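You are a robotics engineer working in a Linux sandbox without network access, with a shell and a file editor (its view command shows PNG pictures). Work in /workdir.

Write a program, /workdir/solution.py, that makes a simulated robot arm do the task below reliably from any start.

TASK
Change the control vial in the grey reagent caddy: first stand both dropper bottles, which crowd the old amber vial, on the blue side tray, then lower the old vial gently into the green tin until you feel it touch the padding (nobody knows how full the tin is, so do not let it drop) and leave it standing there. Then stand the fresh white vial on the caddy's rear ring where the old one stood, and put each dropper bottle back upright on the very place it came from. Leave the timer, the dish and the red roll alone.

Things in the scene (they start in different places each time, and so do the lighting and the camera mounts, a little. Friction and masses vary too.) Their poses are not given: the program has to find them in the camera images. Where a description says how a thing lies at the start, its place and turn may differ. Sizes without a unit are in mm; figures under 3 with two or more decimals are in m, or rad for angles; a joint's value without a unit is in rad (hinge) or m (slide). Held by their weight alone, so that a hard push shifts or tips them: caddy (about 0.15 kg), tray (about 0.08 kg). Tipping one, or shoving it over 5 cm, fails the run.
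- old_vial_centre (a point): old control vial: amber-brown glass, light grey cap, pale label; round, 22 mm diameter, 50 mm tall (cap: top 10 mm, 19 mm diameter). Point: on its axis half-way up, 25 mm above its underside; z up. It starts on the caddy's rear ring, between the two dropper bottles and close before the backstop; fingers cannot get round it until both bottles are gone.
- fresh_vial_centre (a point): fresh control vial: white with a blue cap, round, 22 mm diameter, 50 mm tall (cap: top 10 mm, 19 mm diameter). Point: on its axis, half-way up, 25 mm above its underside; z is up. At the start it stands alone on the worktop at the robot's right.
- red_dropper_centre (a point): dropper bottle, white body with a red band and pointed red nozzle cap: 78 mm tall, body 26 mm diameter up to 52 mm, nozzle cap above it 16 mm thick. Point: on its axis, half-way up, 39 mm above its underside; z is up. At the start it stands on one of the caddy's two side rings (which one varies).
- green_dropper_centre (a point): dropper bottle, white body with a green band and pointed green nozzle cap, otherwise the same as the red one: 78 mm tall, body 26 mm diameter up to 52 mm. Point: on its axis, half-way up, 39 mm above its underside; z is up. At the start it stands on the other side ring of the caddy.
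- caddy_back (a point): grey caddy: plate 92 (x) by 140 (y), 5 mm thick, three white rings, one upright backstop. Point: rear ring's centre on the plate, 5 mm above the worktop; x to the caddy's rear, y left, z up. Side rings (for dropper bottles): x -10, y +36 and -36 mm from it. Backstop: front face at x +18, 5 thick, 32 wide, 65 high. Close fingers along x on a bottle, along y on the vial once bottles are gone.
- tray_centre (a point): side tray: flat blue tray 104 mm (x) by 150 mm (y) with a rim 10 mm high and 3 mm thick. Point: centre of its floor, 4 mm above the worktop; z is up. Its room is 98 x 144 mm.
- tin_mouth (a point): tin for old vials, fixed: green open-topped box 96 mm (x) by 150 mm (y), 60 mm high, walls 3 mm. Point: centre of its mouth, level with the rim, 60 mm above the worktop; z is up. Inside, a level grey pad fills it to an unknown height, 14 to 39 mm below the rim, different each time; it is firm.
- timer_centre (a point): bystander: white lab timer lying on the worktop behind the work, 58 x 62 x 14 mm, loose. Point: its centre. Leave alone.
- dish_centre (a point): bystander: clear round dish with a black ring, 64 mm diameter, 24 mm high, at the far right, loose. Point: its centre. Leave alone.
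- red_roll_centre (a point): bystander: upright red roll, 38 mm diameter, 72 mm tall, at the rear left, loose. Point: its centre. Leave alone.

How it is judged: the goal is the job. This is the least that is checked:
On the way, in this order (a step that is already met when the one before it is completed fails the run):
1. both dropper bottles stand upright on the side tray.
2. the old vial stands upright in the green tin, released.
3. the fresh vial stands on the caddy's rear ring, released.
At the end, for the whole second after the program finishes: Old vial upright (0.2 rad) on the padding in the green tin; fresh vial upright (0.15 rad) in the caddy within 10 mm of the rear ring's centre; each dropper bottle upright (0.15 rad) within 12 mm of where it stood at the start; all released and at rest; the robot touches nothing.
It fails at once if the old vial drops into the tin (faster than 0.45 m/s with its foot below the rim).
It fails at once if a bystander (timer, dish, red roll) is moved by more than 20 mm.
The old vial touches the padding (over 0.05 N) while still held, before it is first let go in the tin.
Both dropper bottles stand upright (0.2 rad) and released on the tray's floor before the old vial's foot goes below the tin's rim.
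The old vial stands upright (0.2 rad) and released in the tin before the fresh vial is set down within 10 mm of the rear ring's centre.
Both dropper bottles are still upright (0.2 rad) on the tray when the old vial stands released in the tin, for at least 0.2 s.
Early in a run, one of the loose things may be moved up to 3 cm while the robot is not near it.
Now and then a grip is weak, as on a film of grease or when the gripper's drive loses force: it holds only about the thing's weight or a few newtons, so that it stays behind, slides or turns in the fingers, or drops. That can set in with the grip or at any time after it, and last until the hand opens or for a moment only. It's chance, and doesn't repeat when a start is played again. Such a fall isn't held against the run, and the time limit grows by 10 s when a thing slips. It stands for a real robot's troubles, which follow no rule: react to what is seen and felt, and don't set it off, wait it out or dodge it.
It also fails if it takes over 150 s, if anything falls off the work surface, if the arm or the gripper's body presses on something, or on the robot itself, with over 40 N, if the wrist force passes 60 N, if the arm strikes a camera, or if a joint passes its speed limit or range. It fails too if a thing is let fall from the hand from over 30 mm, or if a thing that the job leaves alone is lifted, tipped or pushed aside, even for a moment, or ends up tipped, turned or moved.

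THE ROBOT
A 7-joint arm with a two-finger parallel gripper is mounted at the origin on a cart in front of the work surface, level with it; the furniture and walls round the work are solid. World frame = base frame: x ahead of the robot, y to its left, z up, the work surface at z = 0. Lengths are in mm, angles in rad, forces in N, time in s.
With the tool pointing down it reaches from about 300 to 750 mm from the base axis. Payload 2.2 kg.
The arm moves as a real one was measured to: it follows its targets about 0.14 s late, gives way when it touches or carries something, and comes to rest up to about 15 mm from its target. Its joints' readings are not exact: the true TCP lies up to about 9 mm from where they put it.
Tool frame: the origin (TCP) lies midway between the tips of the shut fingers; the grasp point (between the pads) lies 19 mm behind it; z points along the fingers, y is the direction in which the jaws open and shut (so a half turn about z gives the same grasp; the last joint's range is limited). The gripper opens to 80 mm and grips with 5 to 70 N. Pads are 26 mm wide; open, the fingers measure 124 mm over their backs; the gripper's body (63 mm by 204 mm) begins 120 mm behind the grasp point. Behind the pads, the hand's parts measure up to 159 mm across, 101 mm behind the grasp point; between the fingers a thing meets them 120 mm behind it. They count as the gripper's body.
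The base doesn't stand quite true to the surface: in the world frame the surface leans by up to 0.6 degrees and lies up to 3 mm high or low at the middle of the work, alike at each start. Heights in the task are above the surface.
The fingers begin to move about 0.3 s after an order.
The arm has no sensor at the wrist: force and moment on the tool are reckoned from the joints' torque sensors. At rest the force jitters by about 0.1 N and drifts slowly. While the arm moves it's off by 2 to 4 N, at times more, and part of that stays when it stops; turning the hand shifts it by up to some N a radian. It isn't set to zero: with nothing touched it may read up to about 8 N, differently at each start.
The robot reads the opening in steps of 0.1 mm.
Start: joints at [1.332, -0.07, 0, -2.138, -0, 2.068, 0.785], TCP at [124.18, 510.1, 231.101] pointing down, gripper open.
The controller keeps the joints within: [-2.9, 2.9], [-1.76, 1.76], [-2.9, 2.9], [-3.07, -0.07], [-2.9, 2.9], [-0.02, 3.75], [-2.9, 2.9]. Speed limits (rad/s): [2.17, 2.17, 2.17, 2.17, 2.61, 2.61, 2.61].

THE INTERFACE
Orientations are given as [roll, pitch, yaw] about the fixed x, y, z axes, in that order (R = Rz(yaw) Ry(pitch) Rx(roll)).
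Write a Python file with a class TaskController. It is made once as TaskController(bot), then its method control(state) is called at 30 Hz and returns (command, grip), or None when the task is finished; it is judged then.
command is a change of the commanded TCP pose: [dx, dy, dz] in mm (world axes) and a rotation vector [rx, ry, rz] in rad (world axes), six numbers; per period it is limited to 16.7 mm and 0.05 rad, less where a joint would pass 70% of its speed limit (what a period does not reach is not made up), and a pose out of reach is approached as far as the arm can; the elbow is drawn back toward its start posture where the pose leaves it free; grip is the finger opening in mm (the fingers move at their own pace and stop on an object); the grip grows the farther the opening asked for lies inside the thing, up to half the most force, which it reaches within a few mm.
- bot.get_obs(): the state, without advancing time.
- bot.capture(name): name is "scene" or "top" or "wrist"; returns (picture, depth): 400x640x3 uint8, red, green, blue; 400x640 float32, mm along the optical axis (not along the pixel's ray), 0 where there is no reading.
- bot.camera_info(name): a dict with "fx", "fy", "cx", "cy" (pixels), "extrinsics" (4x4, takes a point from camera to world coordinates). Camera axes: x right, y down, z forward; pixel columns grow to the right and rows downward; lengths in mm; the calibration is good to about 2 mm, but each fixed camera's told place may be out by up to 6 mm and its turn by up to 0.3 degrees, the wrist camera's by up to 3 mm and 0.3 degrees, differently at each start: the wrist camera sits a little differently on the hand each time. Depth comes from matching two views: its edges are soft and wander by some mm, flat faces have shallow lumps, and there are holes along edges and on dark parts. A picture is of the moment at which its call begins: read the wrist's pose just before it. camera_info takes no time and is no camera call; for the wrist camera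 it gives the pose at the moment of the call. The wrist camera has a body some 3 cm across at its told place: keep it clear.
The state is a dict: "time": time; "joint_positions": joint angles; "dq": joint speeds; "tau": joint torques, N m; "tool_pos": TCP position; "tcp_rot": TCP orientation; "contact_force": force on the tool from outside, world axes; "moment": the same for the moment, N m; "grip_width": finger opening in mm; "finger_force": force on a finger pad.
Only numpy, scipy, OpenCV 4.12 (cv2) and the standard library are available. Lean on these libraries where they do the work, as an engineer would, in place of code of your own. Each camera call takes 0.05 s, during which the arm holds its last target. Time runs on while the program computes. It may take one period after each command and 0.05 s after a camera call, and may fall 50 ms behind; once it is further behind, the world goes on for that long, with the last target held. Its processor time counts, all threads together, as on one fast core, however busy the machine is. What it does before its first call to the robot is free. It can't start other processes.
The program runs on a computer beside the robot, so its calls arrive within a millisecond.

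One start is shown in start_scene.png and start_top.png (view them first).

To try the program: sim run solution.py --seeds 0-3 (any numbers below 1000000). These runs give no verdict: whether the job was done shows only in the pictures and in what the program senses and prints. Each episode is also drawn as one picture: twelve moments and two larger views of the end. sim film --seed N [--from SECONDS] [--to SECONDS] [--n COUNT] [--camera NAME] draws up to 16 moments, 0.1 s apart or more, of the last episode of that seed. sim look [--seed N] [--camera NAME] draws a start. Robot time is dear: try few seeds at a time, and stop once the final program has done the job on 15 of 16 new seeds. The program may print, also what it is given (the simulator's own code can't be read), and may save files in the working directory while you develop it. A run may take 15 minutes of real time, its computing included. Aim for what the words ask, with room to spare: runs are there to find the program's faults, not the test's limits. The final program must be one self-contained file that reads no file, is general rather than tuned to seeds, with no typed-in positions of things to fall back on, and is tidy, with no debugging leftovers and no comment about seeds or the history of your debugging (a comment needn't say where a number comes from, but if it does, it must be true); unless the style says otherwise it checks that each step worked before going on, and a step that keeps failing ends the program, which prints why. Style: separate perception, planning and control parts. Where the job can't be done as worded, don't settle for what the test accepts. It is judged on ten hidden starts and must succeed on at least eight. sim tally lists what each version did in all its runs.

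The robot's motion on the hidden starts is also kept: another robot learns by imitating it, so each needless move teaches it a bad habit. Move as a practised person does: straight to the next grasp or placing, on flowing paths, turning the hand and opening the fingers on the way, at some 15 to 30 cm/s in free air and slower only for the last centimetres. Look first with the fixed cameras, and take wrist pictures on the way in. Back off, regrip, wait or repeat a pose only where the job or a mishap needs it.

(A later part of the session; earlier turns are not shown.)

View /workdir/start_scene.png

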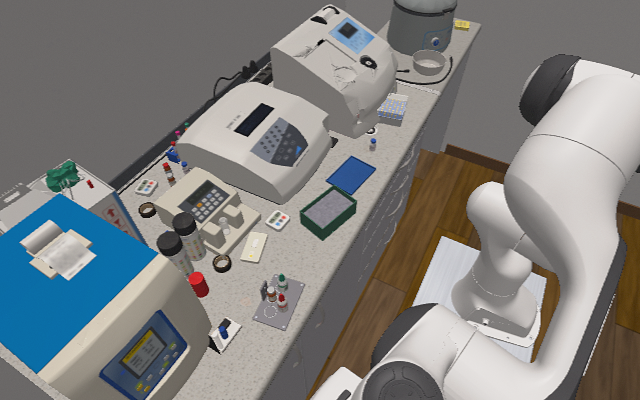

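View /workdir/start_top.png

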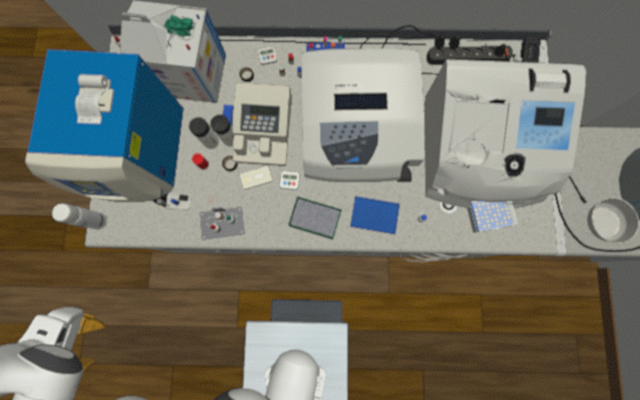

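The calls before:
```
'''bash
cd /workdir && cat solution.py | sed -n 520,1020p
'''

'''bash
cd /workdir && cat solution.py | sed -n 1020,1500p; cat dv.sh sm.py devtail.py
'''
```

```text
    fit = least_squares(lambda x: shape.misfit(*adjusted(x - 10).cylindrical(points), coloured),
                        np.full(len(shifts) + len(tilts), 10.0), loss="cauchy", f_scale=1.5,
                        diff_step=0.02, ftol=1e-3, max_nfev=12)
    return adjusted(fit.x - 10)


def find_standing(view, scene, body, reach):
    """The body standing within `reach` of where it is believed to be, or None."""
    shape = body.shape
    points, hsv = view.patch(body.centre, np.array([reach + 15, reach + 15, shape.height / 2]))
    heights = points[:, 2] - body.foot[2]
    keep = ((heights > shape.height / 3) & (heights < shape.height + 12)
            & (np.hypot(*(points - body.foot)[:, :2].T) < reach + 15))
    keep[keep] = scene.wall_distance(points[keep]) > 3.5
    if shape is OLD:        # its shape and colour are close to those of a bottle's body and band
        keep[keep] = scene.distance(points[keep], OLD) > 3.5
    points, coloured = points[keep], has_colour(hsv[keep], shape.colour)
    if len(points) < 25:
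        return None
    cells = np.unique((points[coloured, :2] / 6).round(), axis=0)
    spread = np.array(list(product((-1, 0, 1), repeat=2))) if shape is OLD else np.zeros((1, 2))
    cells = np.unique((cells[:, None] + spread).reshape(-1, 2), axis=0)
    guesses = [Body(shape, np.append(place, body.foot[2]), UP) for place in [body.foot[:2], *(6 * cells)]]
    found = fit_body(guesses, points, coloured, np.eye(3), [])
    if found is None or abs(found.foot[2] - body.foot[2]) > 12:
        return None
    if shape is OLD and scene.distance(found.centre, OLD) < shape.radius / 2:
        return None
    return found if (agreement(view, found) or 0) > 0.7 else None


def find_anywhere(view, scene, shape, near, reach):
    """The thing standing, lying or leaning within `reach` of a point, or None."""
    rows, columns = view.pixels(near, np.array([reach, reach, 40]))
    points = view.unproject(rows, columns)
    heights = points[:, 2] - scene.worktop(near)
    clear = (heights > 10) & (heights < 130)
    clear[clear] = scene.distance(points[clear], shape) > 3.5
    coloured = has_colour(view.hsv[rows, columns], shape.colour)
    mask = np.zeros_like(view.usable)
    mask[rows, columns] = clear & coloured
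    spots = [np.median(blob, axis=0) for blob in view.blobs(mask) if 15 < len(blob) < 1200]
    spots = [spot for spot in spots if scene.room.distance(np.array([spot - 15 * UP]))[0] > 10]
    best, best_support = None, 80
    for spot in sorted(spots, key=lambda spot: gap(spot, near))[:6]:
        floor = scene.floor(spot)
        close = clear & (np.linalg.norm(points - spot, axis=1) < shape.height) & (points[:, 2] > floor + 6)
        standing = [Body(shape, np.append(spot[:2] + shift, floor), UP)
                    for shift in product(range(-10, 11, 5), repeat=2)]
        lying = [Body(shape, np.append(spot[:2], height) - axis * np.mean(band), axis)
                 for axis in (turn(a)[:, 0] for a in np.arange(0, 2 * np.pi, np.pi / 12))
                 for band in shape.bands for height in (floor + shape.radius, spot[2] - 7)]
        for guesses, tilts in ((standing, []), (lying, np.eye(3))):
            found = fit_body(guesses, points[close], coloured[close], np.eye(3), tilts) if close.any() else None
            if found is None or found.upright != (guesses is standing):
                continue
            if not -5 < min(p[2] - scene.floor(p) for p in found.lowest_points()) < 7:
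                continue
            share = agreement(view, found) or 0
            support = share * np.sum(shape.misfit(*found.cylindrical(points[close]), coloured[close]) < 2.5)
            if share > 0.7 and support > best_support and stands_out(view, found):
                best, best_support = found, support
    return best


def find_in_hand(view, held):
    """Pose of the held thing in the hand's frame, or None if it does not show."""
    shape = held.shape
    points, hsv = view.finger_region()
    keep = ((abs(points[:, 1]) < shape.radius - 2) & ~has_colour(hsv, "finger")
            & (np.linalg.norm(points - [0, 0, -10], axis=1) < 70))
    if keep.sum() < 40:
        return None
    points, coloured = points[keep], has_colour(hsv[keep], shape.colour)
    pivot = np.array([0, 0, -12.0])
    guesses = []
    for tilt, slide in product(np.arange(-6, 7) * 0.25, range(-6, 31, 6)):
        rotation = Rotation.from_rotvec([0, tilt, 0]).as_matrix()
        guesses.append(held.moved(rotation, pivot - rotation @ pivot + [0, 0, slide]))
    found = fit_body(guesses, points, coloured, [[1, 0, 0], [0, 0, 1]], [0, 1, 0])
    if found is None or (shape.misfit(*found.cylindrical(points), coloured) < 3).sum() < 35:
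        return None
    return found


def find_clutter(view, scene, target):
    """Points of unknown things round the target; low ones may be taller than they show."""
    centre = target.centre
    points, _ = view.patch(centre + 50 * UP, np.array([120, 120, 70]), stride=2)
    points = points[np.hypot(*(points - centre)[:, :2].T) < 130]
    plane = worktop_plane(points[::3], centre, 2)
    if plane is None:
        return None
    points = points[points[:, 2] > plane[0] + 6]
    cells = np.floor(points / 7).astype(int) @ [1, 1000, 1000 ** 2]
    _, first, counts = np.unique(cells, return_index=True, return_counts=True)
    points = points[first[counts >= 3]]         # stray readings at edges stand alone
    points = points[np.all([scene.distance(points) > 12]
                           + [site.outline_distance(points) > 10 for site in scene.sites], axis=0)]
    points[:, 2] = np.maximum(points[:, 2], plane[0] + 24)
    return cKDTree(points) if len(points) else None


# ======================================================================================
# Planning
# ======================================================================================

LINKS = [(0, 333, 0), (0, 0, -1), (0, 316, 1), (82.5, 0, 1), (-82.5, 384, -1), (0, 0, 1), (88, 0, 1)]
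TOOL_LENGTH = 312.3
JOINT_LOW = np.array([-2.9, -1.76, -2.9, -3.07, -2.9, -0.02, -2.9])
JOINT_HIGH = np.array([2.9, 1.76, 2.9, -0.07, 2.9, 3.75, 2.9])
JOINT_SPEED = np.array([2.17] * 4 + [2.61] * 3)


def kinematics(joints):
    """TCP position, TCP rotation and Jacobian (in m and rad)."""
    rotation, position, axes, origins = np.eye(3), np.zeros(3), [], []
    for (a, d, twist), angle in zip(LINKS, joints):
        position = position + a * rotation[:, 0]
        if twist:
            rotation = rotation @ [[1, 0, 0], [0, 0, -twist], [0, twist, 0]]
        position = position + d * rotation[:, 2]
        rotation = rotation @ turn(angle)
        axes.append(rotation[:, 2])
        origins.append(position)
    position = position + TOOL_LENGTH * rotation[:, 2]
    jacobian = np.vstack([np.cross(axes, (position - origins) / 1000).T, np.transpose(axes)])
    return position, rotation @ turn(-np.pi / 4), jacobian


def joint_margin(joints, posture, start, goal):
    """Least room to a joint's limit on a straight move; negative if the goal is out of reach."""
    margin = np.inf
    for share in np.clip(np.linspace(-0.2, 1.2, 18), 0, 1):
        pose = start + share * (goal - start)
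        position, rotation, jacobian = kinematics(joints)
        error = np.r_[(pose[:3] - position) / 1000,
                      Rotation.from_matrix(hand_rotation(pose) @ rotation.T).as_rotvec()]
        inverse = np.linalg.pinv(jacobian, rcond=0.01)
        step = inverse @ error + 0.2 * (np.eye(7) - inverse @ jacobian) @ (posture - joints)
        joints = joints + step / max(1, abs(step).max() / 0.4)
        if share > 0.2:
            margin = min(margin, (joints - JOINT_LOW).min(), (JOINT_HIGH - joints).min())
    return margin if np.linalg.norm(error) < 0.01 else -1.0


class Stroke:
    """A smooth change of the hand pose.  Strokes add up, so overlapping ones round the corners."""
    SPEED, ACCELERATION, TURN_SPEED, TURN_ACCELERATION = 270, 850, 1.1, 3.5

    def __init__(self, start, change, speed=SPEED, base_swing=0.0, duration=0.34):
        self.start, self.change = start, np.array(change, float)
        length, angle = np.linalg.norm(self.change[:3]), np.linalg.norm(self.change[3:])
        cruise = max(length / speed, max(angle, abs(self.change[3] - base_swing)) / self.TURN_SPEED)
        effort = np.pi / 2 * max(length / self.ACCELERATION, angle / self.TURN_ACCELERATION)
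        self.span = max(cruise, np.sqrt(effort), duration / 2)
        self.ramp = min(max(effort / self.span, duration / 2), self.span)
        self.end = start + self.span + self.ramp

    def _run_up(self, t):
        t = np.maximum(t, 0)
        return np.where(t < self.ramp, t / 2 - self.ramp / (2 * np.pi) * np.sin(np.pi * t / self.ramp),
                        t - self.ramp / 2)

    def at(self, times):
        t = np.asarray(times) - self.start
        return np.multiply.outer((self._run_up(t) - self._run_up(t - self.span)) / self.span, self.change)


def upward(height):
    return np.array([0, 0, height, 0, 0], float)


def sideways(change):
    """Size of a pose change apart from its height, with turns counted at the fingers' reach."""
    return np.hypot(change[..., 0], change[..., 1]) + 40 * np.hypot(change[..., 3], change[..., 4])


@lru_cache
def finger_points(opening):
    return np.array([(x, side * (opening / 2 + y), -back)
                     for side in (-1, 1) for back in (0, 10, 20, 30, 42, 56, 70, 85, 102, 120)
                     for x in np.linspace(-FINGER_HALF_WIDTH, FINGER_HALF_WIDTH, 5 if back < 60 else 3)
                     for y in np.linspace(0, finger_thickness(back), 2 + back // 14 % 5)])


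BULK = np.array([*product((-32, 0, 32), np.linspace(-102, 102, 9), (-139, -200)),        # gripper body
                 *product((55, 92), (-38, 0), (-168, -205)),                             # camera
                 *((62 * np.cos(a), 62 * np.sin(a), z)                                   # wrist
                   for a in np.arange(8) * np.pi / 4 for z in (-240, -310, -380))], float)


def at_poses(points, poses):
    """Points of the hand's frame in the world, for each of several hand poses."""
    rotations = np.array([hand_rotation(pose) for pose in poses])
    return points @ rotations.transpose(0, 2, 1) + poses[:, None, :3]


def shortfall(room, wanted):
    return np.maximum(1 - room / wanted, 0) ** 2


def tilt_in_hand(held):
    return np.arctan2(held.axis[0], -held.axis[2])


@dataclass
class Choice:
    """A hand pose, its cost, and the room it leaves to the things of the job and to all else."""
    pose: np.ndarray = None
    cost: float = np.inf
    to_things: float = -np.inf
    to_room: float = -np.inf

    @property
    def room(self):
        return min(self.to_things, self.to_room)


class Planner:
    """Chooses grasps, placings and paths by the room they leave."""
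    NEAR_MARGIN, ROOM_MARGIN = 7, 30
    GRASP_PLAY, RELEASE_PLAY = 16, 12       # by how much the fingers stand wider than the thing

    def __init__(self, scene, posture):
        self.scene, self.room, self.posture = scene, scene.room, posture
        self.clutter = None                 # unknown things that the wrist camera sees near the next grasp

    def clearances(self, poses, opening, ignore=None, held=None):
        """For each pose, the room left to the things of the job and to everything else."""
        near = finger_points(round(opening))
        if held is not None:
            near = np.vstack([near, held.skin()[0][::11]])
        points = at_poses(np.vstack([near, BULK]), poses)
        low = points[..., 2] < 110
        things = np.full(low.shape, 60.0)
        things[low] = self.scene.distance(points[low], ignore)
        room = np.minimum(self.room.distance(points).min(1), points[:, len(near):, 2].min(1))
        if self.clutter is not None:
            clutter = self.clutter.query(points, distance_upper_bound=22)[0].min(1)
            room = np.minimum(room, 1.6 * (clutter - 3))        # it is better known than the room
        return things.min(1), room

    def hand_cost(self, poses, room, start):
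        """Cost of turning the hand to each pose and of the room that it lacks there."""
        last_joint = np.pi / 4 + np.arctan2(poses[:, 1], poses[:, 0]) - poses[:, 3]
        return (1.5 * abs(poses[:, 3:] - start[3:]).sum(1) + 12 * shortfall(room, self.ROOM_MARGIN)
                + 100 * (abs(last_joint) > 2.7))

    def cheapest(self, options, opening, start, joints, shape):
        """Of the (pose, cost) options, the reachable one with the best blend of room and economy."""
        if not options:
            return Choice()
        poses, extra = map(np.array, zip(*options))
        things, room = self.clearances(poses, opening, shape)
        costs = (extra + self.hand_cost(poses, room, start) + 8 * shortfall(things, self.NEAR_MARGIN)
                 - 0.05 * np.minimum(things, 12) + 20 * (things < 0))
        out_of_reach = set()
        for index in np.argsort(costs):
            turned = tuple(poses[index, 3:])
            if turned in out_of_reach:
                continue
            if not turned[1] or joint_margin(joints, self.posture, start, poses[index]) > 0.08:
                return Choice(poses[index], costs[index], things[index], room[index])
            out_of_reach.add(turned)
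        return Choice()

    def plain_first(self, options, *situation):
        """Choose among `options(False)`, the plain ones, and only if they are tight among `options(True)` too."""
        plain = self.cheapest(options(False), *situation)
        if plain.to_things > 2 and plain.to_room > 0.8 * self.ROOM_MARGIN:
            return plain
        return min(plain, self.cheapest(options(True), *situation), key=lambda choice: choice.cost)

    def yaws(self, shape, point, start, wide):
        """Turns of the hand to try, each with a cost.  On the caddy the fingers had best close
        along its x on a bottle and along its y on a vial."""
        steps = np.arange(-12, 13) * np.pi / (12 if wide else 24)
        if self.scene.site_at(point) is not self.scene.caddy:
            return [(start[3] + step, 0) for step in steps[::1 if wide else 2]]
        best = self.scene.caddy.yaw + (np.pi / 2 if shape in (RED, GREEN) else 0)
        return [(best + step, 2.5 * abs(np.arcsin(np.sin(step)))) for step in steps]

    def standing_grasps(self, body, start, wide):
        """From above; in a tight corner the hand may lean."""
        best = -3 if body.shape in (OLD, FRESH) else 0       # keeps the fingers off the backstop
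        variants = [(best, lean) for lean in (0, -0.2, 0.2, -0.4, 0.4)] if wide else [(0, 0), (-3, 0), (3, 0)]
        point = body.foot + UP * body.shape.grip_height
        return [([*(point + shift * turn(yaw)[:, 0]), yaw, lean], cost + 0.3 * abs(shift - best) + 4 * abs(lean))
                for (yaw, cost), (shift, lean) in product(self.yaws(body.shape, body.foot, start, wide), variants)]

    def lying_grasps(self, body):
        """The hand leans toward the thing's top, so that a quarter turn of the hand stands the thing up.
        Set off to one side, a finger can wedge the thing away from a wall that it has rolled to."""
        heading, rise = np.arctan2(body.axis[1], body.axis[0]), abs(np.arcsin(body.axis[2]))
        across, tin = turn(heading)[:, 1], self.scene.tin
        half_opening = body.shape.radius + self.GRASP_PLAY / 2
        options = []
        for along, aside in product((0, -7, 7), (0, -6, 6, -11, 11)):
            x, y, z = point = body.foot + body.axis * (body.shape.grip_height + 4 + along) + aside * across
            if np.ptp(np.sign(tin.outline_distance(point + np.outer([-half_opening, half_opening], across)))):
                continue        # a wall of the tin would be between the fingers
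            for half_turns, lean in product(range(-2, 3), (0.8, 0.6, 0.4, 0, -0.4)):
                yaw, lean = heading + half_turns * np.pi, max(lean - rise, min(lean, 0))
                lowest = self.scene.floor(body.centre) + FINGER_HALF_WIDTH * abs(np.sin(lean)) + 3
                cost = 4.5 * abs(lean + rise - 0.8) + 8 * (lean + rise < 0.3) + 0.15 * abs(along) + 0.025 * aside ** 2
                if -2.6 < yaw < 3.9:
                    options.append(([x, y, max(z - 7, lowest), yaw, lean * (-1) ** half_turns], cost))
        return options

    def grasp(self, body, start, joints):
        """How to take hold of a thing."""
        situation = 2 * body.shape.radius + self.GRASP_PLAY, start, joints, body.shape
        if body.upright:
            return self.plain_first(lambda wide: self.standing_grasps(body, start, wide), *situation)
        return self.cheapest(self.lying_grasps(body), *situation)

    def placing(self, held, spots, start, joints, lying=False):
        """How to set the held thing down on one of the (spot, cost), standing or lying across the bench."""
        shape, tilt = held.shape, tilt_in_hand(held)
        pitch = np.sign(tilt) * np.pi / 2 - tilt if lying else -tilt * (abs(tilt) > 0.07)
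        anchor = held.centre if lying else held.foot
        if abs(pitch) > 1.25 or not spots:
            return Choice()

        def options(wide):
            yaws = [(-np.pi / 2, 0), (np.pi / 2, 0)] if lying else self.yaws(shape, spots[0][0], start, wide)
            return [([*(spot + UP * shape.radius * lying - hand_rotation([0, 0, 0, yaw, pitch]) @ anchor), yaw, pitch],
                     spot_cost + yaw_cost) for (spot, spot_cost), (yaw, yaw_cost) in product(spots, yaws)]

        return self.plain_first(options, 2 * shape.radius + self.RELEASE_PLAY, start, joints, shape)

    def crowding(self, shape, spots, wanted, others=()):
        """Cost of standing a thing on each spot with less than the wanted room round it."""
        columns = spots[:, None] + np.outer([15, 35], UP)
        room = np.min([self.scene.distance(columns, shape)] + [body.distance(columns) for body in others], (0, 2))
        return 5 * shortfall(room - shape.radius, wanted)

    def caddy_spots(self, shape, homes):
        """The thing's own place on the caddy, moved a little if a neighbour is or will be very close."""
        caddy = self.scene.caddy
        nudges = np.array(list(product((0, -3, 3), repeat=2)))
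        spots = np.array([caddy.on_floor(homes.get(shape, RING_ON_PLATE)[:2] + nudge) for nudge in nudges])
        returning = [Body(other, caddy.on_floor(home), UP) for other, home in homes.items() if other is not shape]
        costs = 0.5 * np.hypot(*nudges.T) + self.crowding(shape, spots, self.NEAR_MARGIN, returning)
        return [(spots[np.argmin(costs)], 0)]

    def open_spots(self, held, site, start, planned):
        """The best (spot, cost) on the tray or in the tin; a place already planned is kept if it will do."""
        scene, shape = self.scene, held.shape
        if site is scene.tray:
            places = np.array(list(product((0, -14, 14, -28, 28), (0, -16, 16, -32, 32, -50, 50))))
            costs, wanted = abs(places[:, 0]) / 20 + abs(abs(places[:, 1]) - 32) / 16, 36
        else:
            places = np.array([(0, y) for y in (0, -20, 20, -35, 35)])
            costs, wanted = abs(places[:, 1]) / 30, 20
        spots = np.array([site.on_floor(place) for place in places])
        costs += self.crowding(shape, spots, wanted) + 0.2 * np.maximum(45 - self.room.distance(spots), 0)
        yaws = start[3] + np.arange(-6, 7) * np.pi / 6
        poses = np.array([[*(spot + UP * shape.grip_height), yaw, -tilt_in_hand(held)] for spot in spots for yaw in yaws])
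        hand = self.hand_cost(poses, self.room.distance(at_poses(BULK[::2], poses)).min(1), start)
        ranks = costs + hand.reshape(len(spots), -1).min(1)
        if site is scene.tray and not any(scene.site_at(scene.bodies[other].foot) is site
                                          for other in (RED, GREEN) if other is not shape):
            apart = np.linalg.norm(places[:, None] - places, axis=-1) - 2 * shape.radius
            second = (ranks + 5 * shortfall(apart, wanted) + 20 * (apart < 14)).min(1)
            costs, ranks = costs + second, ranks + second
        change = 0 if planned is None else 0.08 * np.hypot(*(places - planned[:2]).T)
        return [(spots[i], (costs + change)[i]) for i in np.argsort(ranks + change)[:3]]

    def lookouts(self, near):
        """Poses from which the wrist camera sees stretches of the bench, the likeliest first."""
        line = np.array([site.origin for site in self.scene.sites])
        ys = sorted(np.linspace(line[:, 1].min() - 120, line[:, 1].max(), 4), key=lambda y: abs(y - near[1]))
        poses = np.array([(line[:, 0].mean() + x, y, z, 0, 0) for x, z in ((-70, 170), (40, 200)) for y in ys])
        return list(poses[self.clearances(poses, FULL_OPENING)[1] > self.ROOM_MARGIN])

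    def free_spots(self, near, shape):
        """Bare places on the worktop, each with a cost, for standing a thing up again."""
        line = np.array([site.origin for site in self.scene.sites])
        grid = np.array([(x, y, 0) for x in line[:, 0].mean() + np.arange(-40, 61, 20)
                         for y in np.arange(line[:, 1].min() - 150, line[:, 1].max() + 100, 20)])
        room = np.minimum.reduce([site.outline_distance(grid) for site in self.scene.sites]
                                 + [self.room.distance(grid), self.scene.distance(grid + UP * 20, shape)])
        cost = 0.2 * np.maximum(50 - room, 0) + 0.005 * np.hypot(*(grid - near)[:, :2].T)
        best = [i for i in np.argsort(cost)[:8] if room[i] > shape.radius + 8]
        return [(grid[i] + UP * self.scene.worktop(grid[i]), cost[i]) for i in best]

    def slack(self, path, opening, held):
        """Room to spare along a path.  It may be as tight as its ends are, but only close to them."""
        things, room = self.clearances(path, opening, held and held.shape, held)
        slack = np.inf
        for left, tight, ample in ((things, self.NEAR_MARGIN, 13), (room, self.ROOM_MARGIN, self.ROOM_MARGIN)):
            wanted = [min(left[end], tight) - 2 + 0.7 * sideways(path - path[end]) for end in (0, -1)]
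            slack = min(slack, (left - np.minimum(np.minimum(*wanted), ample)).min())
        return slack

    def route(self, now, reference, start, goal, opening, held):
        """Strokes to the goal: as early and as straight as the room allows."""
        outward = unit(np.array([*(start[:2] + goal[:2]), 0, 0, 0]))
        swing = np.arctan2(goal[1], goal[0]) - np.arctan2(start[1], start[0])
        best, best_slack = None, -np.inf
        for bow, rise, delay in [(0, 0, 0), (0, 0, 0.08), (0, 0, 0.16), (0, 0, 0.3), (40, 0, 0.2),
                                 (0, 40, 0.3), (90, 0, 0.3), (50, 80, 0.5)]:
            main = Stroke(now + delay, goal - start, base_swing=swing)
            strokes = [main]
            if bow or rise:
                detour = upward(rise) - bow * outward
                out = Stroke(now + (0 if rise else delay), detour)
                strokes += [out, Stroke(max(main.end - (out.end - out.start), out.end - 0.3), -detour)]
            end = max(stroke.end for stroke in strokes)
            times = now + (end - now) * np.linspace(0, 1, 28) ** 1.5
            slack = self.slack(reference(times) + sum(stroke.at(times) for stroke in strokes), opening, held)
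            if slack > best_slack + 1 or slack >= 0:
                best, best_slack = strokes, slack
            if slack >= 0:
                break
        return best

    def descent(self, now, reference, arrival, change, speed, opening, held):
        """The stroke down to a grasp or placing, begun as long before the arrival as the room allows."""
        for start in np.arange(max(now, arrival + 0.25 - Stroke(0, change, speed).end), arrival - 0.1, 0.07):
            stroke = Stroke(start, change, speed)
            times = np.linspace(start, stroke.end, 14)
            if self.slack(reference(times) + stroke.at(times), opening, held) >= 0:
                return stroke
        return Stroke(max(now, arrival - 0.1), change, speed)


# ======================================================================================
# Control
# ======================================================================================

class Arm:
    """Follows a sum of strokes, making up for the arm's lag and friction."""
    PERIOD, CAPTURE_TIME = 1 / 30, 0.05
    # The commands' delay (s); for each joint its lag (s), inertia over stiffness (s^2) and friction over stiffness (rad).
    DELAY = 0.025
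    LAG = np.array([0.1, 0.125, 0.085, 0.15, 0.095, 0.185, 0.12])
    INERTIA = np.array([0.011, 0.014, 0.009, 0.012, 0.001, 0.011, 0.004])
    FRICTION = np.array([0.004, 0.01, 0.004, 0.004, 0.012, 0.0, 0.012])
    GAIN, DAMPING, INTEGRAL = np.r_[[1.3] * 3, [0.3] * 3], np.r_[[0.15] * 3, [0] * 3], np.r_[[7] * 3, [2] * 3]
    MAX_STEP, MAX_TURN, MAX_BIAS = 16.0, 0.048, np.r_[[25] * 3, [0.1] * 3]

    def __init__(self, state):
        self.state = state
        self.base = np.r_[state["tool_pos"], state["tcp_rot"][2], 0]
        self.strokes = []
        self.target, self.target_rotation = self.base[:3].copy(), self.rotation
        self.bias, self.error, self.last_time = np.zeros(6), np.zeros(6), state["time"]
        self.opening = FULL_OPENING
        self.free_force = None          # while in contact: the force read just before it
        self.hold = 0.0                 # extra time for which the next command will stand
        self.forces = deque(maxlen=15)

    @property
    def time(self):
        return self.state["time"]

    @property
    def position(self):
        return np.array(self.state["tool_pos"])

    @property
    def rotation(self):
        return Rotation.from_euler("xyz", self.state["tcp_rot"]).as_matrix()

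    @property
    def goal(self):
        return self.base + sum(stroke.change for stroke in self.strokes)

    @property
    def time_left(self):
        return max((stroke.end for stroke in self.strokes), default=self.time) - self.time

    def reference(self, times):
        return self.base + sum((stroke.at(times) for stroke in self.strokes), np.zeros(np.shape(times) + (5,)))

    def move(self, change, delay=0.0, **style):
        self.strokes.append(Stroke(self.time + delay, change, **style))
        return self.strokes[-1]

    def brake(self):
        """Drop all strokes and come smoothly to rest."""
        before, now = self.reference(self.time + np.array([-0.01, 0]))
        speed = (now - before) / 0.01
        stop = Stroke(0, speed * 0.3)
        stop.span = stop.ramp = 0.3
        stop.start, stop.end = self.time - 0.3, self.time + 0.3
        self.base, self.strokes = now - stop.at(self.time), [stop]

    def stop_on_contact(self):
        """Stay at this height, resting lightly on what was met."""
        self.base, self.strokes = self.goal, []
        self.base[2] = self.position[2] - 0.5
        self.free_force = self.state["contact_force"][2] - self.push_back()

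    def command(self):
        """The next change of the commanded pose."""
        for stroke in [s for s in self.strokes if s.end < self.time - 0.1]:
            self.base = self.base + stroke.change
```

```text
            self.base = self.base + stroke.change
            self.strokes.remove(stroke)
        jacobian = kinematics(self.state["joint_positions"])[2] * np.r_[[1000] * 3, [1] * 3][:, None]
        inverse = np.linalg.pinv(jacobian)
        ahead = self.time + self.DELAY + (self.PERIOD + self.hold) / 2
        now, before, wanted, after = self.reference(np.array([self.time, ahead - 0.05, ahead, ahead + 0.05]))
        twist = np.zeros((6, 5))
        twist[:3, :3], twist[3:, 3], twist[3:, 4] = np.eye(3), UP, turn(wanted[3])[:, 1]
        speed = inverse @ twist @ (after - before) / 0.1
        acceleration = inverse @ twist @ (after - 2 * wanted + before) / 0.05 ** 2
        lead = jacobian @ (self.LAG * speed + self.INERTIA * acceleration + self.FRICTION * np.tanh(speed / 0.04))

        error = np.r_[now[:3] - self.position, Rotation.from_matrix(hand_rotation(now) @ self.rotation.T).as_rotvec()]
        elapsed = max(self.time - self.last_time, self.PERIOD)
        if self.free_force is None:
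            self.bias = np.clip(self.bias + self.INTEGRAL * error * elapsed, -self.MAX_BIAS, self.MAX_BIAS)
        else:
            self.bias[2] += 0.2 * np.clip(self.state["contact_force"][2] - self.free_force - 2.5, 0, 4)
        push = lead + self.bias + self.GAIN * error + self.DAMPING * (error - self.error) / elapsed
        self.error, self.last_time, self.hold = error, self.time, 0.0
        self.forces.append(self.state["contact_force"][2])

        rotation = Rotation.from_rotvec(push[3:]).as_matrix() @ hand_rotation(wanted)
        step = np.r_[wanted[:3] + push[:3] - self.target,
                     Rotation.from_matrix(rotation @ self.target_rotation.T).as_rotvec()]
        # The arm drops what exceeds its limits, so the excess is kept for later, the turn's first.
        step[:3] /= max(1, np.linalg.norm(step[:3]) / self.MAX_STEP)
        step[3:] /= max(1, np.linalg.norm(step[3:]) / self.MAX_TURN)
        allowed = 0.66 * JOINT_SPEED * self.PERIOD
        step[5] /= np.clip(abs(inverse @ step)[6] / allowed[6], 1, 2) ** 2
        step /= max(1, np.max(abs(inverse @ step) / allowed))
        self.target += step[:3]
        self.target_rotation = Rotation.from_rotvec(step[3:]).as_matrix() @ self.target_rotation
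        return step

    def push_back(self):
        """Upward force on the hand, over what it was a moment ago."""
        return self.state["contact_force"][2] - np.median(list(self.forces)[:10])


# ======================================================================================
# The job
# ======================================================================================

class Mishap(Exception):
    """A step went wrong in a way that another try may mend."""


class Job:
    """The steps of the job.  Those that take time are generators that yield once per control period."""
    EMPTY_HEIGHT, FOOT_HEIGHT = 112, 105        # travelling heights of the TCP and of a carried foot
    LOOK_DISTANCES = (170, 95, 45, 0.5)         # from the goal; the last ones only if it is not yet sure
    SQUEEZE_OPENING, FIRM_GRIP = 6, 15
    TOUCH_FORCE, BUMP_FORCE = 3.0, 9.0
    CAUTIOUS_SPEED, CREEP_SPEED = 80, 17
    MAX_TRIES = 7

    def __init__(self, bot, arm):
        self.bot, self.arm = bot, arm
        self.mount_error = np.zeros(3)
        self.scene = self.planner = None
        self.measured = set()       # sites and things that the wrist camera has seen
        self.missing = set()        # things that are not where they are believed to be
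        self.homes = {}             # each bottle's place on the caddy
        self.held = None            # the thing in the hand, in the hand's frame
        self.padding_felt = False

    # ---- the order of work

    def run(self):
        yield from self.survey()
        bottles = sorted((RED, GREEN), key=lambda shape: self.scene.bodies[shape].foot[1])
        tries = dict.fromkeys(self.scene.bodies, 0)
        while (step := self.next_step(bottles)) is not None:
            shape, site = step
            try:
                if shape in self.missing:
                    yield from self.search(shape)
                else:
                    tries[shape] += 1
                    if tries[shape] > self.MAX_TRIES:
                        raise Failure(f"the {shape.name} is still not in place after {self.MAX_TRIES} tries")
                    yield from self.pick(shape)
                    yield from self.place(shape, site)
            except Mishap as mishap:
                print(f"{self.arm.time:.1f} s, {shape.name}: {mishap}")
                yield from self.recover(shape)
            if self.next_step(bottles) is None:
                yield from self.until(lambda: self.arm.time_left <= 0)
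                yield from self.update_neighbours((yield from self.look()), self.arm.position, None)

    def next_step(self, bottles):
        """The thing to move next and where it goes, or None when all is in place."""
        caddy, tray, tin = self.scene.sites
        vials = [(OLD, tin), (FRESH, caddy)]
        if all(self.in_place(*step) for step in vials):
            steps = [(bottle, caddy) for bottle in bottles]
        else:
            steps = [(bottle, tray) for bottle in bottles] + vials
        lost = [step for step in vials if step[0] in self.missing and self.padding_felt]
        return next((step for step in lost + steps if not self.in_place(*step)), None)

    def in_place(self, shape, site):
        body = self.scene.bodies[shape]
        if shape in self.missing or not body.upright:
            return False
        if site is self.scene.caddy:
            return gap(body.foot, site.on_floor(self.homes.get(shape, RING_ON_PLATE))) < (10 if shape in self.homes else 8.5)
        return site.outline_distance(body.foot) < -shape.radius and (shape is not OLD or self.padding_felt)

    # ---- looking

    def survey(self):
        self.mount_error = measure_mount_error((yield from self.look()))
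        for camera in ("top", "top", "scene"):
            try:
                view = View(self.bot.camera_info(camera), *self.bot.capture(camera))
                self.scene = survey(view, self.arm.position)
                break
            except Failure as failure:
                reason = failure
        else:
            raise reason
        self.planner = Planner(self.scene, np.array(self.arm.state["joint_positions"]))
        yield

    def look(self):
        self.arm.hold = Arm.CAPTURE_TIME
        yield
        state, info = self.bot.get_obs(), self.bot.camera_info("wrist")
        return WristView(info, *self.bot.capture("wrist"), state, self.mount_error)

    def update_site(self, view, site):
        """Measure a site afresh; what stands on it moves with it."""
        known = site in self.measured
        found = refine_site(view, self.scene, site, 0.12 if known else 0.48)
        if found is None:
            return False
        for shape, body in self.scene.bodies.items():
            if self.scene.site_at(body.foot) is not site:
                continue
            if known or shape is OLD and shape not in self.measured:
                rotation = turn(found.yaw - site.yaw)
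                self.scene.bodies[shape] = body.moved(rotation, found.origin - rotation @ site.origin)
            else:
                body.foot[2] += found.origin[2] - site.origin[2]
        if site is self.scene.tin:      # it is fixed, so its shift is the fixed camera's error
            self.scene.room.shift += found.origin - site.origin
            if FRESH not in self.measured:
                self.scene.bodies[FRESH].foot += found.origin - site.origin
        site.origin, site.yaw, site.floor = found.origin, found.yaw, found.floor
        self.measured.add(site)
        return True

    def update_body(self, view, shape):
        body = self.scene.bodies[shape]
        if body.upright:
            found = find_standing(view, self.scene, body, 45)
        else:
            found = find_anywhere(view, self.scene, shape, body.centre, 70)
        if found is not None:
            self.scene.bodies[shape] = found
            self.measured.add(shape)
            self.missing.discard(shape)
        elif (share := agreement(view, body)) is not None and share < 0.3:
            self.missing.add(shape)
        return found is not None

    def update_neighbours(self, view, point, shape, reach=110):
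        """Measure the other things near a point; tells whether the wrist camera knows them all."""
        others = [other for other, body in self.scene.bodies.items()
                  if other is not shape and gap(body.foot, point) < reach]
        if others:
            yield
        for other in others:
            self.update_body(view, other)
        return self.measured.issuperset(others)

    def update_held(self, view):
        """Measure how the thing sits in the fingers; tells whether it has shifted."""
        found = find_in_hand(view, self.held)
        if found is None:
            return False
        shift = found.centre - self.held.centre
        shifted = np.linalg.norm(shift) > 4.5 or found.axis @ self.held.axis < np.cos(0.12)
        self.held = found if shifted else self.held.moved(np.eye(3), shift * [0.6, 0, 0])
        return shifted

    # ---- moving

    def until(self, done, limit=12.0):
        """Wait for a condition, minding the grip all the while."""
        deadline = self.arm.time + limit
        while self.arm.time < deadline:
            if self.held is not None and self.arm.state["grip_width"] < self.SQUEEZE_OPENING + 2:
                raise Mishap("it slipped from the fingers")
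            if done():
                return True
            yield
        return False

    def above(self, pose):
        """The pose raised to the height at which the hand, and what it holds, passes over things."""
        height = self.EMPTY_HEIGHT
        if self.held is not None:
            height = max(height, self.FOOT_HEIGHT - (hand_rotation(pose) @ self.held.foot)[2])
        return np.array([*pose[:2], self.scene.worktop(pose) + height, *pose[3:]])

    def travel(self, pose):
        arm = self.arm
        arm.strokes += self.planner.route(arm.time, arm.reference, arm.goal, pose, arm.opening, self.held)

    def steer(self, pose):
        """Bend the current move toward a point above a new pose."""
        change = self.above(pose) - self.arm.goal
        change[2] *= change[2] > 5
        if sideways(change) > 60:
            self.travel(self.arm.goal + change)
        else:
            self.arm.move(change, duration=np.clip(self.arm.time_left, 0.34, 0.9))

    def way_left(self):
        return sideways(self.arm.goal - self.arm.reference(self.arm.time))

    def way_in(self):
        """Distances from the goal at which to look."""
        return [distance for distance in self.LOOK_DISTANCES if distance < max(self.way_left() - 30, 50)]

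    @staticmethod
    def close_enough(distance, correction):
        """A close look is final; so is one from a little farther off that bears out what was believed."""
        return distance < 50 or distance < 100 and correction < 4

    def descend(self, pose, speed=Stroke.SPEED):
        arm = self.arm
        change, arrival = pose - arm.goal, arm.time + arm.time_left
        opening = max(arm.opening, arm.state["grip_width"] - 20) if self.held is None else 2 * self.held.shape.radius
        arm.strokes.append(self.planner.descent(arm.time, arm.reference, arrival, change, speed, opening, self.held))
        return arm.strokes[-1]

    def lift(self, first):
        """Start rising to travelling height, and wait for the first part of the way."""
        arm = self.arm
        arm.free_force = None
        start, rise = arm.position[2], max(self.above(arm.goal)[2] - arm.goal[2], 0)
        arm.move(upward(rise))
        yield from self.until(lambda: arm.position[2] > start + first or arm.time_left <= 0)

    # ---- picking up

    def plan_grasp(self, shape):
        grasp = self.planner.grasp(self.scene.bodies[shape], self.arm.goal, self.arm.state["joint_positions"])
        if grasp.pose is None:
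            raise Failure(f"the {shape.name} lies where the fingers cannot get at it")
        return grasp

    def pick(self, shape):
        arm, scene = self.arm, self.scene
        pose = yield from self.reach_for(shape)
        body = scene.bodies[shape]
        if shape in (RED, GREEN) and shape not in self.homes:
            self.homes[shape] = scene.caddy.local(body.foot)
        yield from self.until(lambda: arm.state["grip_width"] < arm.opening + 30)
        self.descend(pose, Stroke.SPEED if body.upright else self.CAUTIOUS_SPEED)
        yield from self.until(lambda: arm.time_left < 0.22 or arm.push_back() > self.BUMP_FORCE)
        if arm.push_back() > self.BUMP_FORCE:
            arm.stop_on_contact()
            raise Mishap("the fingers met something on the way down")
        yield from self.grip(shape)
        self.held = body.seen_from(arm.rotation, arm.position)
        self.held.foot[1] = self.held.axis[1] = 0
        self.held.axis = unit(self.held.axis)
        yield from self.lift(22)
        if self.update_held((yield from self.look())) and body.upright:
            yield from self.put_back(body)
            raise Mishap("it shifted in the fingers as it was lifted")

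    def reach_for(self, shape):
        """Go above a thing, measuring it on the way in; returns the pose in which to grasp it."""
        arm, scene = self.arm, self.scene
        self.planner.clutter = None
        self.travel(self.above(self.plan_grasp(shape).pose))
        for distance in self.way_in():
            yield from self.until(lambda: self.way_left() < distance)
            arm.opening = 2 * shape.radius + Planner.GRASP_PLAY
            view = yield from self.look()
            expected = scene.bodies[shape].centre
            site = scene.site_at(expected)
            seen = site is None or self.update_site(view, site) or site is not scene.caddy
            seen &= self.update_body(view, shape)
            body = scene.bodies[shape]
            sure = yield from self.update_neighbours(view, body.foot, shape)
            if site is None and seen:
                self.planner.clutter = find_clutter(view, scene, body)
            yield
            grasp = self.plan_grasp(shape)
            self.steer(grasp.pose)
            if seen and sure and self.close_enough(distance, gap(expected, body.centre)):
                break
        if not seen:
            raise Mishap("it is not where it was expected")
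        if grasp.room < -1:
            raise Mishap("no room for the fingers round it")
        return grasp.pose

    def grip(self, shape):
        """Close on the thing; a grip that feels weak is opened and taken again."""
        arm, width = self.arm, 2 * shape.radius
        for _ in range(3):
            arm.opening = self.SQUEEZE_OPENING
            yield from self.until(lambda: arm.state["grip_width"] < width + 1, 1.0)
            firm = yield from self.until(lambda: arm.state["finger_force"] > self.FIRM_GRIP, 0.25)
            if not -6 < arm.state["grip_width"] - width < 3:
                raise Mishap("the fingers did not close on it")
            if firm:
                return
            print(f"{arm.time:.1f} s, {shape.name}: weak grip, taking it again")
            yield from self.release(shape)
        raise Mishap("the grip stays weak")

    def put_back(self, body):
        """Stand the held thing where it was taken from."""
        arm = self.arm
        arm.brake()
        pose = self.planner.placing(self.held, [(body.foot, 0)], arm.goal, arm.state["joint_positions"]).pose
        if pose is None:
            pose = arm.goal + upward(body.foot[2] - self.held.moved(arm.rotation, arm.goal[:3]).skin()[0][:, 2].min())
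        arm.move((pose - arm.goal) * [1, 1, 0, 1, 1])
        yield from self.touch_down(pose)

    # ---- putting down

    def plan_placing(self, shape, site, planned=None):
        """The site to put the held thing on, the place on it and the hand's pose.  A thing held askew
        that cannot go to its site is put on a free spot of the worktop (site None), standing if possible."""
        start, joints, planner = self.arm.goal, self.arm.state["joint_positions"], self.planner
        askew = abs(tilt_in_hand(self.held)) > 0.5
        if site is not None:
            spots = (planner.caddy_spots(shape, self.homes) if site is self.scene.caddy
                     else planner.open_spots(self.held, site, start, planned))
            placing = planner.placing(self.held, spots, start, joints)
            if placing.room > (5 if askew else -1):
                foot = self.held.moved(hand_rotation(placing.pose), placing.pose[:3]).foot
                return site, site.local(foot), placing.pose
        spots = planner.free_spots(start[:3], shape)
        for lying in (False, True):
            placing = planner.placing(self.held, spots, start, joints, lying)
            if placing.room > 0:
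                return None, None, placing.pose
        raise Failure(f"there is nowhere to put the {shape.name} down")

    def place(self, shape, site):
        arm, scene = self.arm, self.scene
        site, pose = yield from self.carry(shape, site)
        yield from self.touch_down(pose)
        scene.bodies[shape] = self.held.moved(arm.rotation, arm.position)
        self.held = None
        self.padding_felt |= site is scene.tin
        yield from self.release(shape)
        yield from self.lift(25)
        if not self.update_body((yield from self.look()), shape):
            yield from self.until(lambda: arm.time_left <= 0)
            if not self.update_body((yield from self.look()), shape):
                raise Mishap("it did not stay where it was put")

    def carry(self, shape, site):
        """Take the held thing above its place, watching it; returns the site and the pose to lower to."""
        arm = self.arm
        self.planner.clutter = None
        site, place, pose = self.plan_placing(shape, site)
        self.travel(self.above(pose))
        distances = self.way_in()
        while distances:
            due = yield from self.until(lambda: self.way_left() < distances[0],
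                                        0.5 if self.way_left() > distances[0] + 190 else 5)
            view = yield from self.look()
            shifted, seen, planned = self.update_held(view), site is None, pose
            if due and site is not None:
                yield
                seen = self.update_site(view, site)
                yield from self.update_neighbours(view, pose, shape)
            if shifted or due and site is not None:
                site, place, pose = self.plan_placing(shape, site, place)
                self.steer(pose)
            if due and self.close_enough(distances.pop(0), gap(planned, pose)) and seen:
                break
        return site, pose

    def touch_down(self, pose):
        """Lower the held thing, slowly at the last, until it is felt to stand or seen to ride up in the fingers."""
        arm = self.arm
        drop = self.descend(pose + upward(6))
        arm.move(upward(-14), drop.end - arm.time - 0.3, speed=self.CREEP_SPEED)

        def touching():
            held_up = arm.time > drop.end - 0.1 and arm.position[2] - arm.reference(arm.time)[2] > 0.8
            return arm.push_back() > (self.TOUCH_FORCE if held_up else self.BUMP_FORCE)

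        for _ in range(4):
            yield from self.until(lambda: touching() or arm.time_left <= 0)
            if touching():
                break
            before = self.held.moved(arm.rotation, arm.position).foot[2]
            if self.update_held((yield from self.look())):
                if self.held.moved(arm.rotation, arm.position).foot[2] > before + 2:
                    break
            arm.move(upward(-5), speed=self.CREEP_SPEED)
        else:
            raise Failure(f"nothing is felt under the {self.held.shape.name}")
        arm.stop_on_contact()

    def release(self, shape):
        arm, width = self.arm, 2 * shape.radius
        arm.opening = width + Planner.RELEASE_PLAY
        yield from self.until(lambda: arm.state["grip_width"] > width + 3, 1.0)

    # ---- after a mishap

    def recover(self, shape):
        """Stop, open the hand and get it clear; the thing has to be found again."""
        self.held = None
        self.missing.add(shape)
        self.arm.brake()
        yield from self.release(shape)
        yield from self.lift(70)

    def search(self, shape):
        """Look for a thing from where the hand is, then from places along the bench, until it is seen at rest."""
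        arm, scene = self.arm, self.scene
        for lookout in [None] + self.planner.lookouts(arm.position):
            if lookout is not None:
                arm.opening = FULL_OPENING
                self.travel(lookout)
            yield from self.until(lambda: arm.time_left <= 0)
            last = None
            for _ in range(16):
                view = yield from self.look()
                for site in scene.sites if last is None else ():
                    if gap(site.origin, arm.position) < 180:
                        self.update_site(view, site)
                near = np.append(arm.position[:2], scene.worktop(arm.position))
                found = find_anywhere(view, scene, shape, near, 260)
                if found is None:
                    break
                if found.upright or last is not None and gap(found.centre, last.centre) < 1.5:
                    scene.bodies[shape] = found
                    self.missing.discard(shape)
                    yield from self.update_neighbours(view, found.foot, shape, 200)
                    return
                last = found
                yield from self.until(lambda: False, 0.25)
        raise Failure(f"the {shape.name} is nowhere to be seen")


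class TaskController:
    def __init__(self, bot):
        self.bot = bot
        self.arm = Arm(bot.get_obs())
        self.job = Job(bot, self.arm)
        self.steps = self.job.run()

    def control(self, state):
        self.arm.state = state
        try:
            next(self.steps)
        except StopIteration:
            print(f"done after {self.arm.time:.1f} s: everything stands in its place")
            return None
        except Failure as failure:
            print(f"stopped at {self.arm.time:.1f} s: {failure}")
            return None
        self.arm.state = self.bot.get_obs()
        return self.arm.command(), self.arm.opening
#!/bin/bash
cd /workdir; cat solution.py devtail.py > dev.py; [ -n "$2" ] && echo "DROP=$2" >> dev.py; sim run dev.py --seeds $1
import pickle,sys,glob,numpy as np,re
for f in sorted(glob.glob('data/r*.pkl'))[-int(sys.argv[1]):]:
    D=pickle.load(open(f,'rb'));L=D['log'];ev=D['ev']
    t=np.array([l[0]['time'] for l in L]);x=np.array([l[0]['tool_pos'] for l in L]);e=np.array([l[4] for l in L]);low=x[:,2]<85
    v=np.linalg.norm(np.gradient(x,t,axis=0),axis=1);lat=np.hypot(*e[:,:2].T)
    rooms=[float(m.group(1)) for k,z in enumerate(ev) if 'descent' in z for m in [next((re.search(r'room (\S+)',y) for y in ev[k::-1] if 'room' in y))]]
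    print(f,'T %.1f vmax %.0f lat<85 %.1f@%.1f ez %.1f stall %.2f'%(t[-1],v.max(),lat[low].max(),t[low][lat[low].argmax()],abs(e[:,2]).max(),((v<40)&(x[:,2]>95)&(t>1)).sum()/30),'rooms',rooms,'detours',[z for z in ev if 'n=3' in z])
    last={}
    for z in ev:
        m=re.search(r'find_standing \S+ \S+ (\w+) \w+ \[.*loc=\[(.*)\]',z)
        if m: last.setdefault(m.group(1),[]).append(np.array(m.group(2).split(),float))
    hm={k:next(iter(v[1:2]+v)) for k,v in last.items()}
    print('    homes',{k:hm[k][:2].tolist() for k in ('red','green','old') if k in hm},'end err',{k:(last[k][-1][:2]-(hm[k][:2] if k!='fresh' else 0)).round(1).tolist() for k in ('red','green','fresh') if k in last})
    w=[(l[0]['time'],l[0]['finger_force']) for k,l in enumerate(L) if k>8 and all(m[3]<18 for m in L[k-8:k+1]) and max(m[0]['finger_force'] for m in L[max(0,k-200):k] if m[0]['time']>l[0]['time']-.2 or m is L[k-1])>0.5 and l[0]['finger_force']<31 and L[k-1][0]['finger_force']>.5 and L[k-2][0]['finger_force']>.5]
    if w: print('    WEAK %.2f-%.2f min %.1f n=%d'%(w[0][0],w[-1][0],min(x[1] for x in w),len(w)))


# ---------------- development harness (not part of the solution)
import pickle as _pk, time as _tm, copy as _cp, traceback as _tb, sys as _sys
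np.set_printoptions(precision=1,suppress=True,linewidth=200)
_L=dict(log=[],pics=[],ev=[]); _T=[None]
def _ev(*a):
    _L['ev'].append('%.2f '%_T[0].arm.time+' '.join(str(x) for x in a))
def _b(b): return None if b is None else f'{b.shape.name} {b.foot} ax {b.axis[0]:.2f} {b.axis[1]:.2f} {b.axis[2]:.2f}'
def _wrap(name,fmt):
    f=globals()[name]
    def g(*a,**k):
        t=_tm.process_time(); r=f(*a,**k); _ev(name,'#%d'%(len(_L['pics'])-1),'%dms'%(1e3*(_tm.process_time()-t)),fmt(a,r)); return r
    globals()[name]=g
_wrap('refine_site',lambda a,r: (a[2].size,None) if r is None else f'{r.size} {r.origin} {r.yaw:.3f} {r.floor:.1f}')
_wrap('find_standing',lambda a,r: f'{a[2].shape.name} NONE' if r is None else f'{_b(r)} d={r.foot-a[2].foot} loc={a[1].caddy.local(r.foot)-RING_ON_PLATE}')
_wrap('find_anywhere',lambda a,r: _b(r))
_wrap('find_in_hand',lambda a,r: f'{_b(r)} | {_b(a[1])}')
_wrap('find_clutter',lambda a,r: r and r.n)
_wrap('survey',lambda a,r: '')
_wrap('measure_mount_error',lambda a,r: r)
def _wm(cls,name,fmt):
    f=getattr(cls,name)
    def g(*a,**k):
        t=_tm.process_time(); r=f(*a,**k); _ev(name,'%dms'%(1e3*(_tm.process_time()-t)),fmt(a,r)); return r
    setattr(cls,name,g)
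_p=lambda a,r: None if r.pose is None else f'{r.pose[:3]} yaw {r.pose[3]:.2f} pitch {r.pose[4]:.2f} room {r.room:.1f} ({r.to_room:.0f})'
_wm(Planner,'open_spots',lambda a,r: '');_wm(Planner,'grasp',_p);_wm(Planner,'placing',_p)
_wm(Planner,'route',lambda a,r: f'n={len(r)} delay {r[0].start-a[1]:.2f} T {r[0].end-r[0].start:.2f} '+(str(r[1].change) if len(r)>1 else ''))
_wm(Planner,'descent',lambda a,r: f'delay {r.start-a[1]:.2f} before arrival {a[3]-r.start:.2f}')
_wm(Arm,'stop_on_contact',lambda a,r: f'pos {a[0].position} push {a[0].push_back():.1f}')
class _Bot:
    def __init__(s,b): s.b=b; s.get_obs=b.get_obs; s.camera_info=b.camera_info
    def capture(s,n):
        st,info=s.b.get_obs(),s.b.camera_info(n); r=s.b.capture(n); j=_T[0].job
        sc=j.scene and ([(x.origin.copy(),x.yaw,x.size,x.floor) for x in j.scene.sites],[(b.shape.name,b.foot.copy(),b.axis.copy()) for b in j.scene.bodies.values()])
        _L['pics'].append((n,st,info,r[0],(np.minimum(r[1],4000)*16).astype('u2'),j.mount_error,sc,j.held and (j.held.shape.name,j.held.foot.copy(),j.held.axis.copy()))); return r
_TC=TaskController
DROP=None; TMAX=90
class TaskController(_TC):
    def __init__(s,bot):
        _T[0]=s; super().__init__(_Bot(bot)); s.n=0; s.was=False; s.drop=None
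    def control(s,st):
        try: r=super().control(st)
        except Exception: _tb.print_exc(file=_sys.stdout); r=None
        a=s.arm
        if a.time>TMAX: r=None
        if r is None:
            _L['key']=np.round(_L['pics'][1][2]['extrinsics'][:3,3],1)
            fn='/workdir/data/r%d.pkl'%(_tm.time_ns()//10**6%10**8); P=_L['pics']
            for k in range(0,len(P),45): _pk.dump(P[k:k+45],open(fn+'.%d'%(k//45),'wb'))
            _L['pics']=None; _pk.dump(_L,open(fn,'wb')); print(fn); return None
        h=s.job.held is not None
        if h and not s.was:
            s.n+=1; s.t0=a.time
        s.was=h
        if DROP and s.n in DROP and h and DROP[s.n][0]<a.time-s.t0<DROP[s.n][0]+DROP[s.n][1]: r=(r[0],a.state['grip_width']*0+DROP[s.n][2])
        _L['log'].append((a.state,a.reference(a.time),a.target.copy(),r[1],a.error.copy(),a.target_rotation.copy()))
        return r
```

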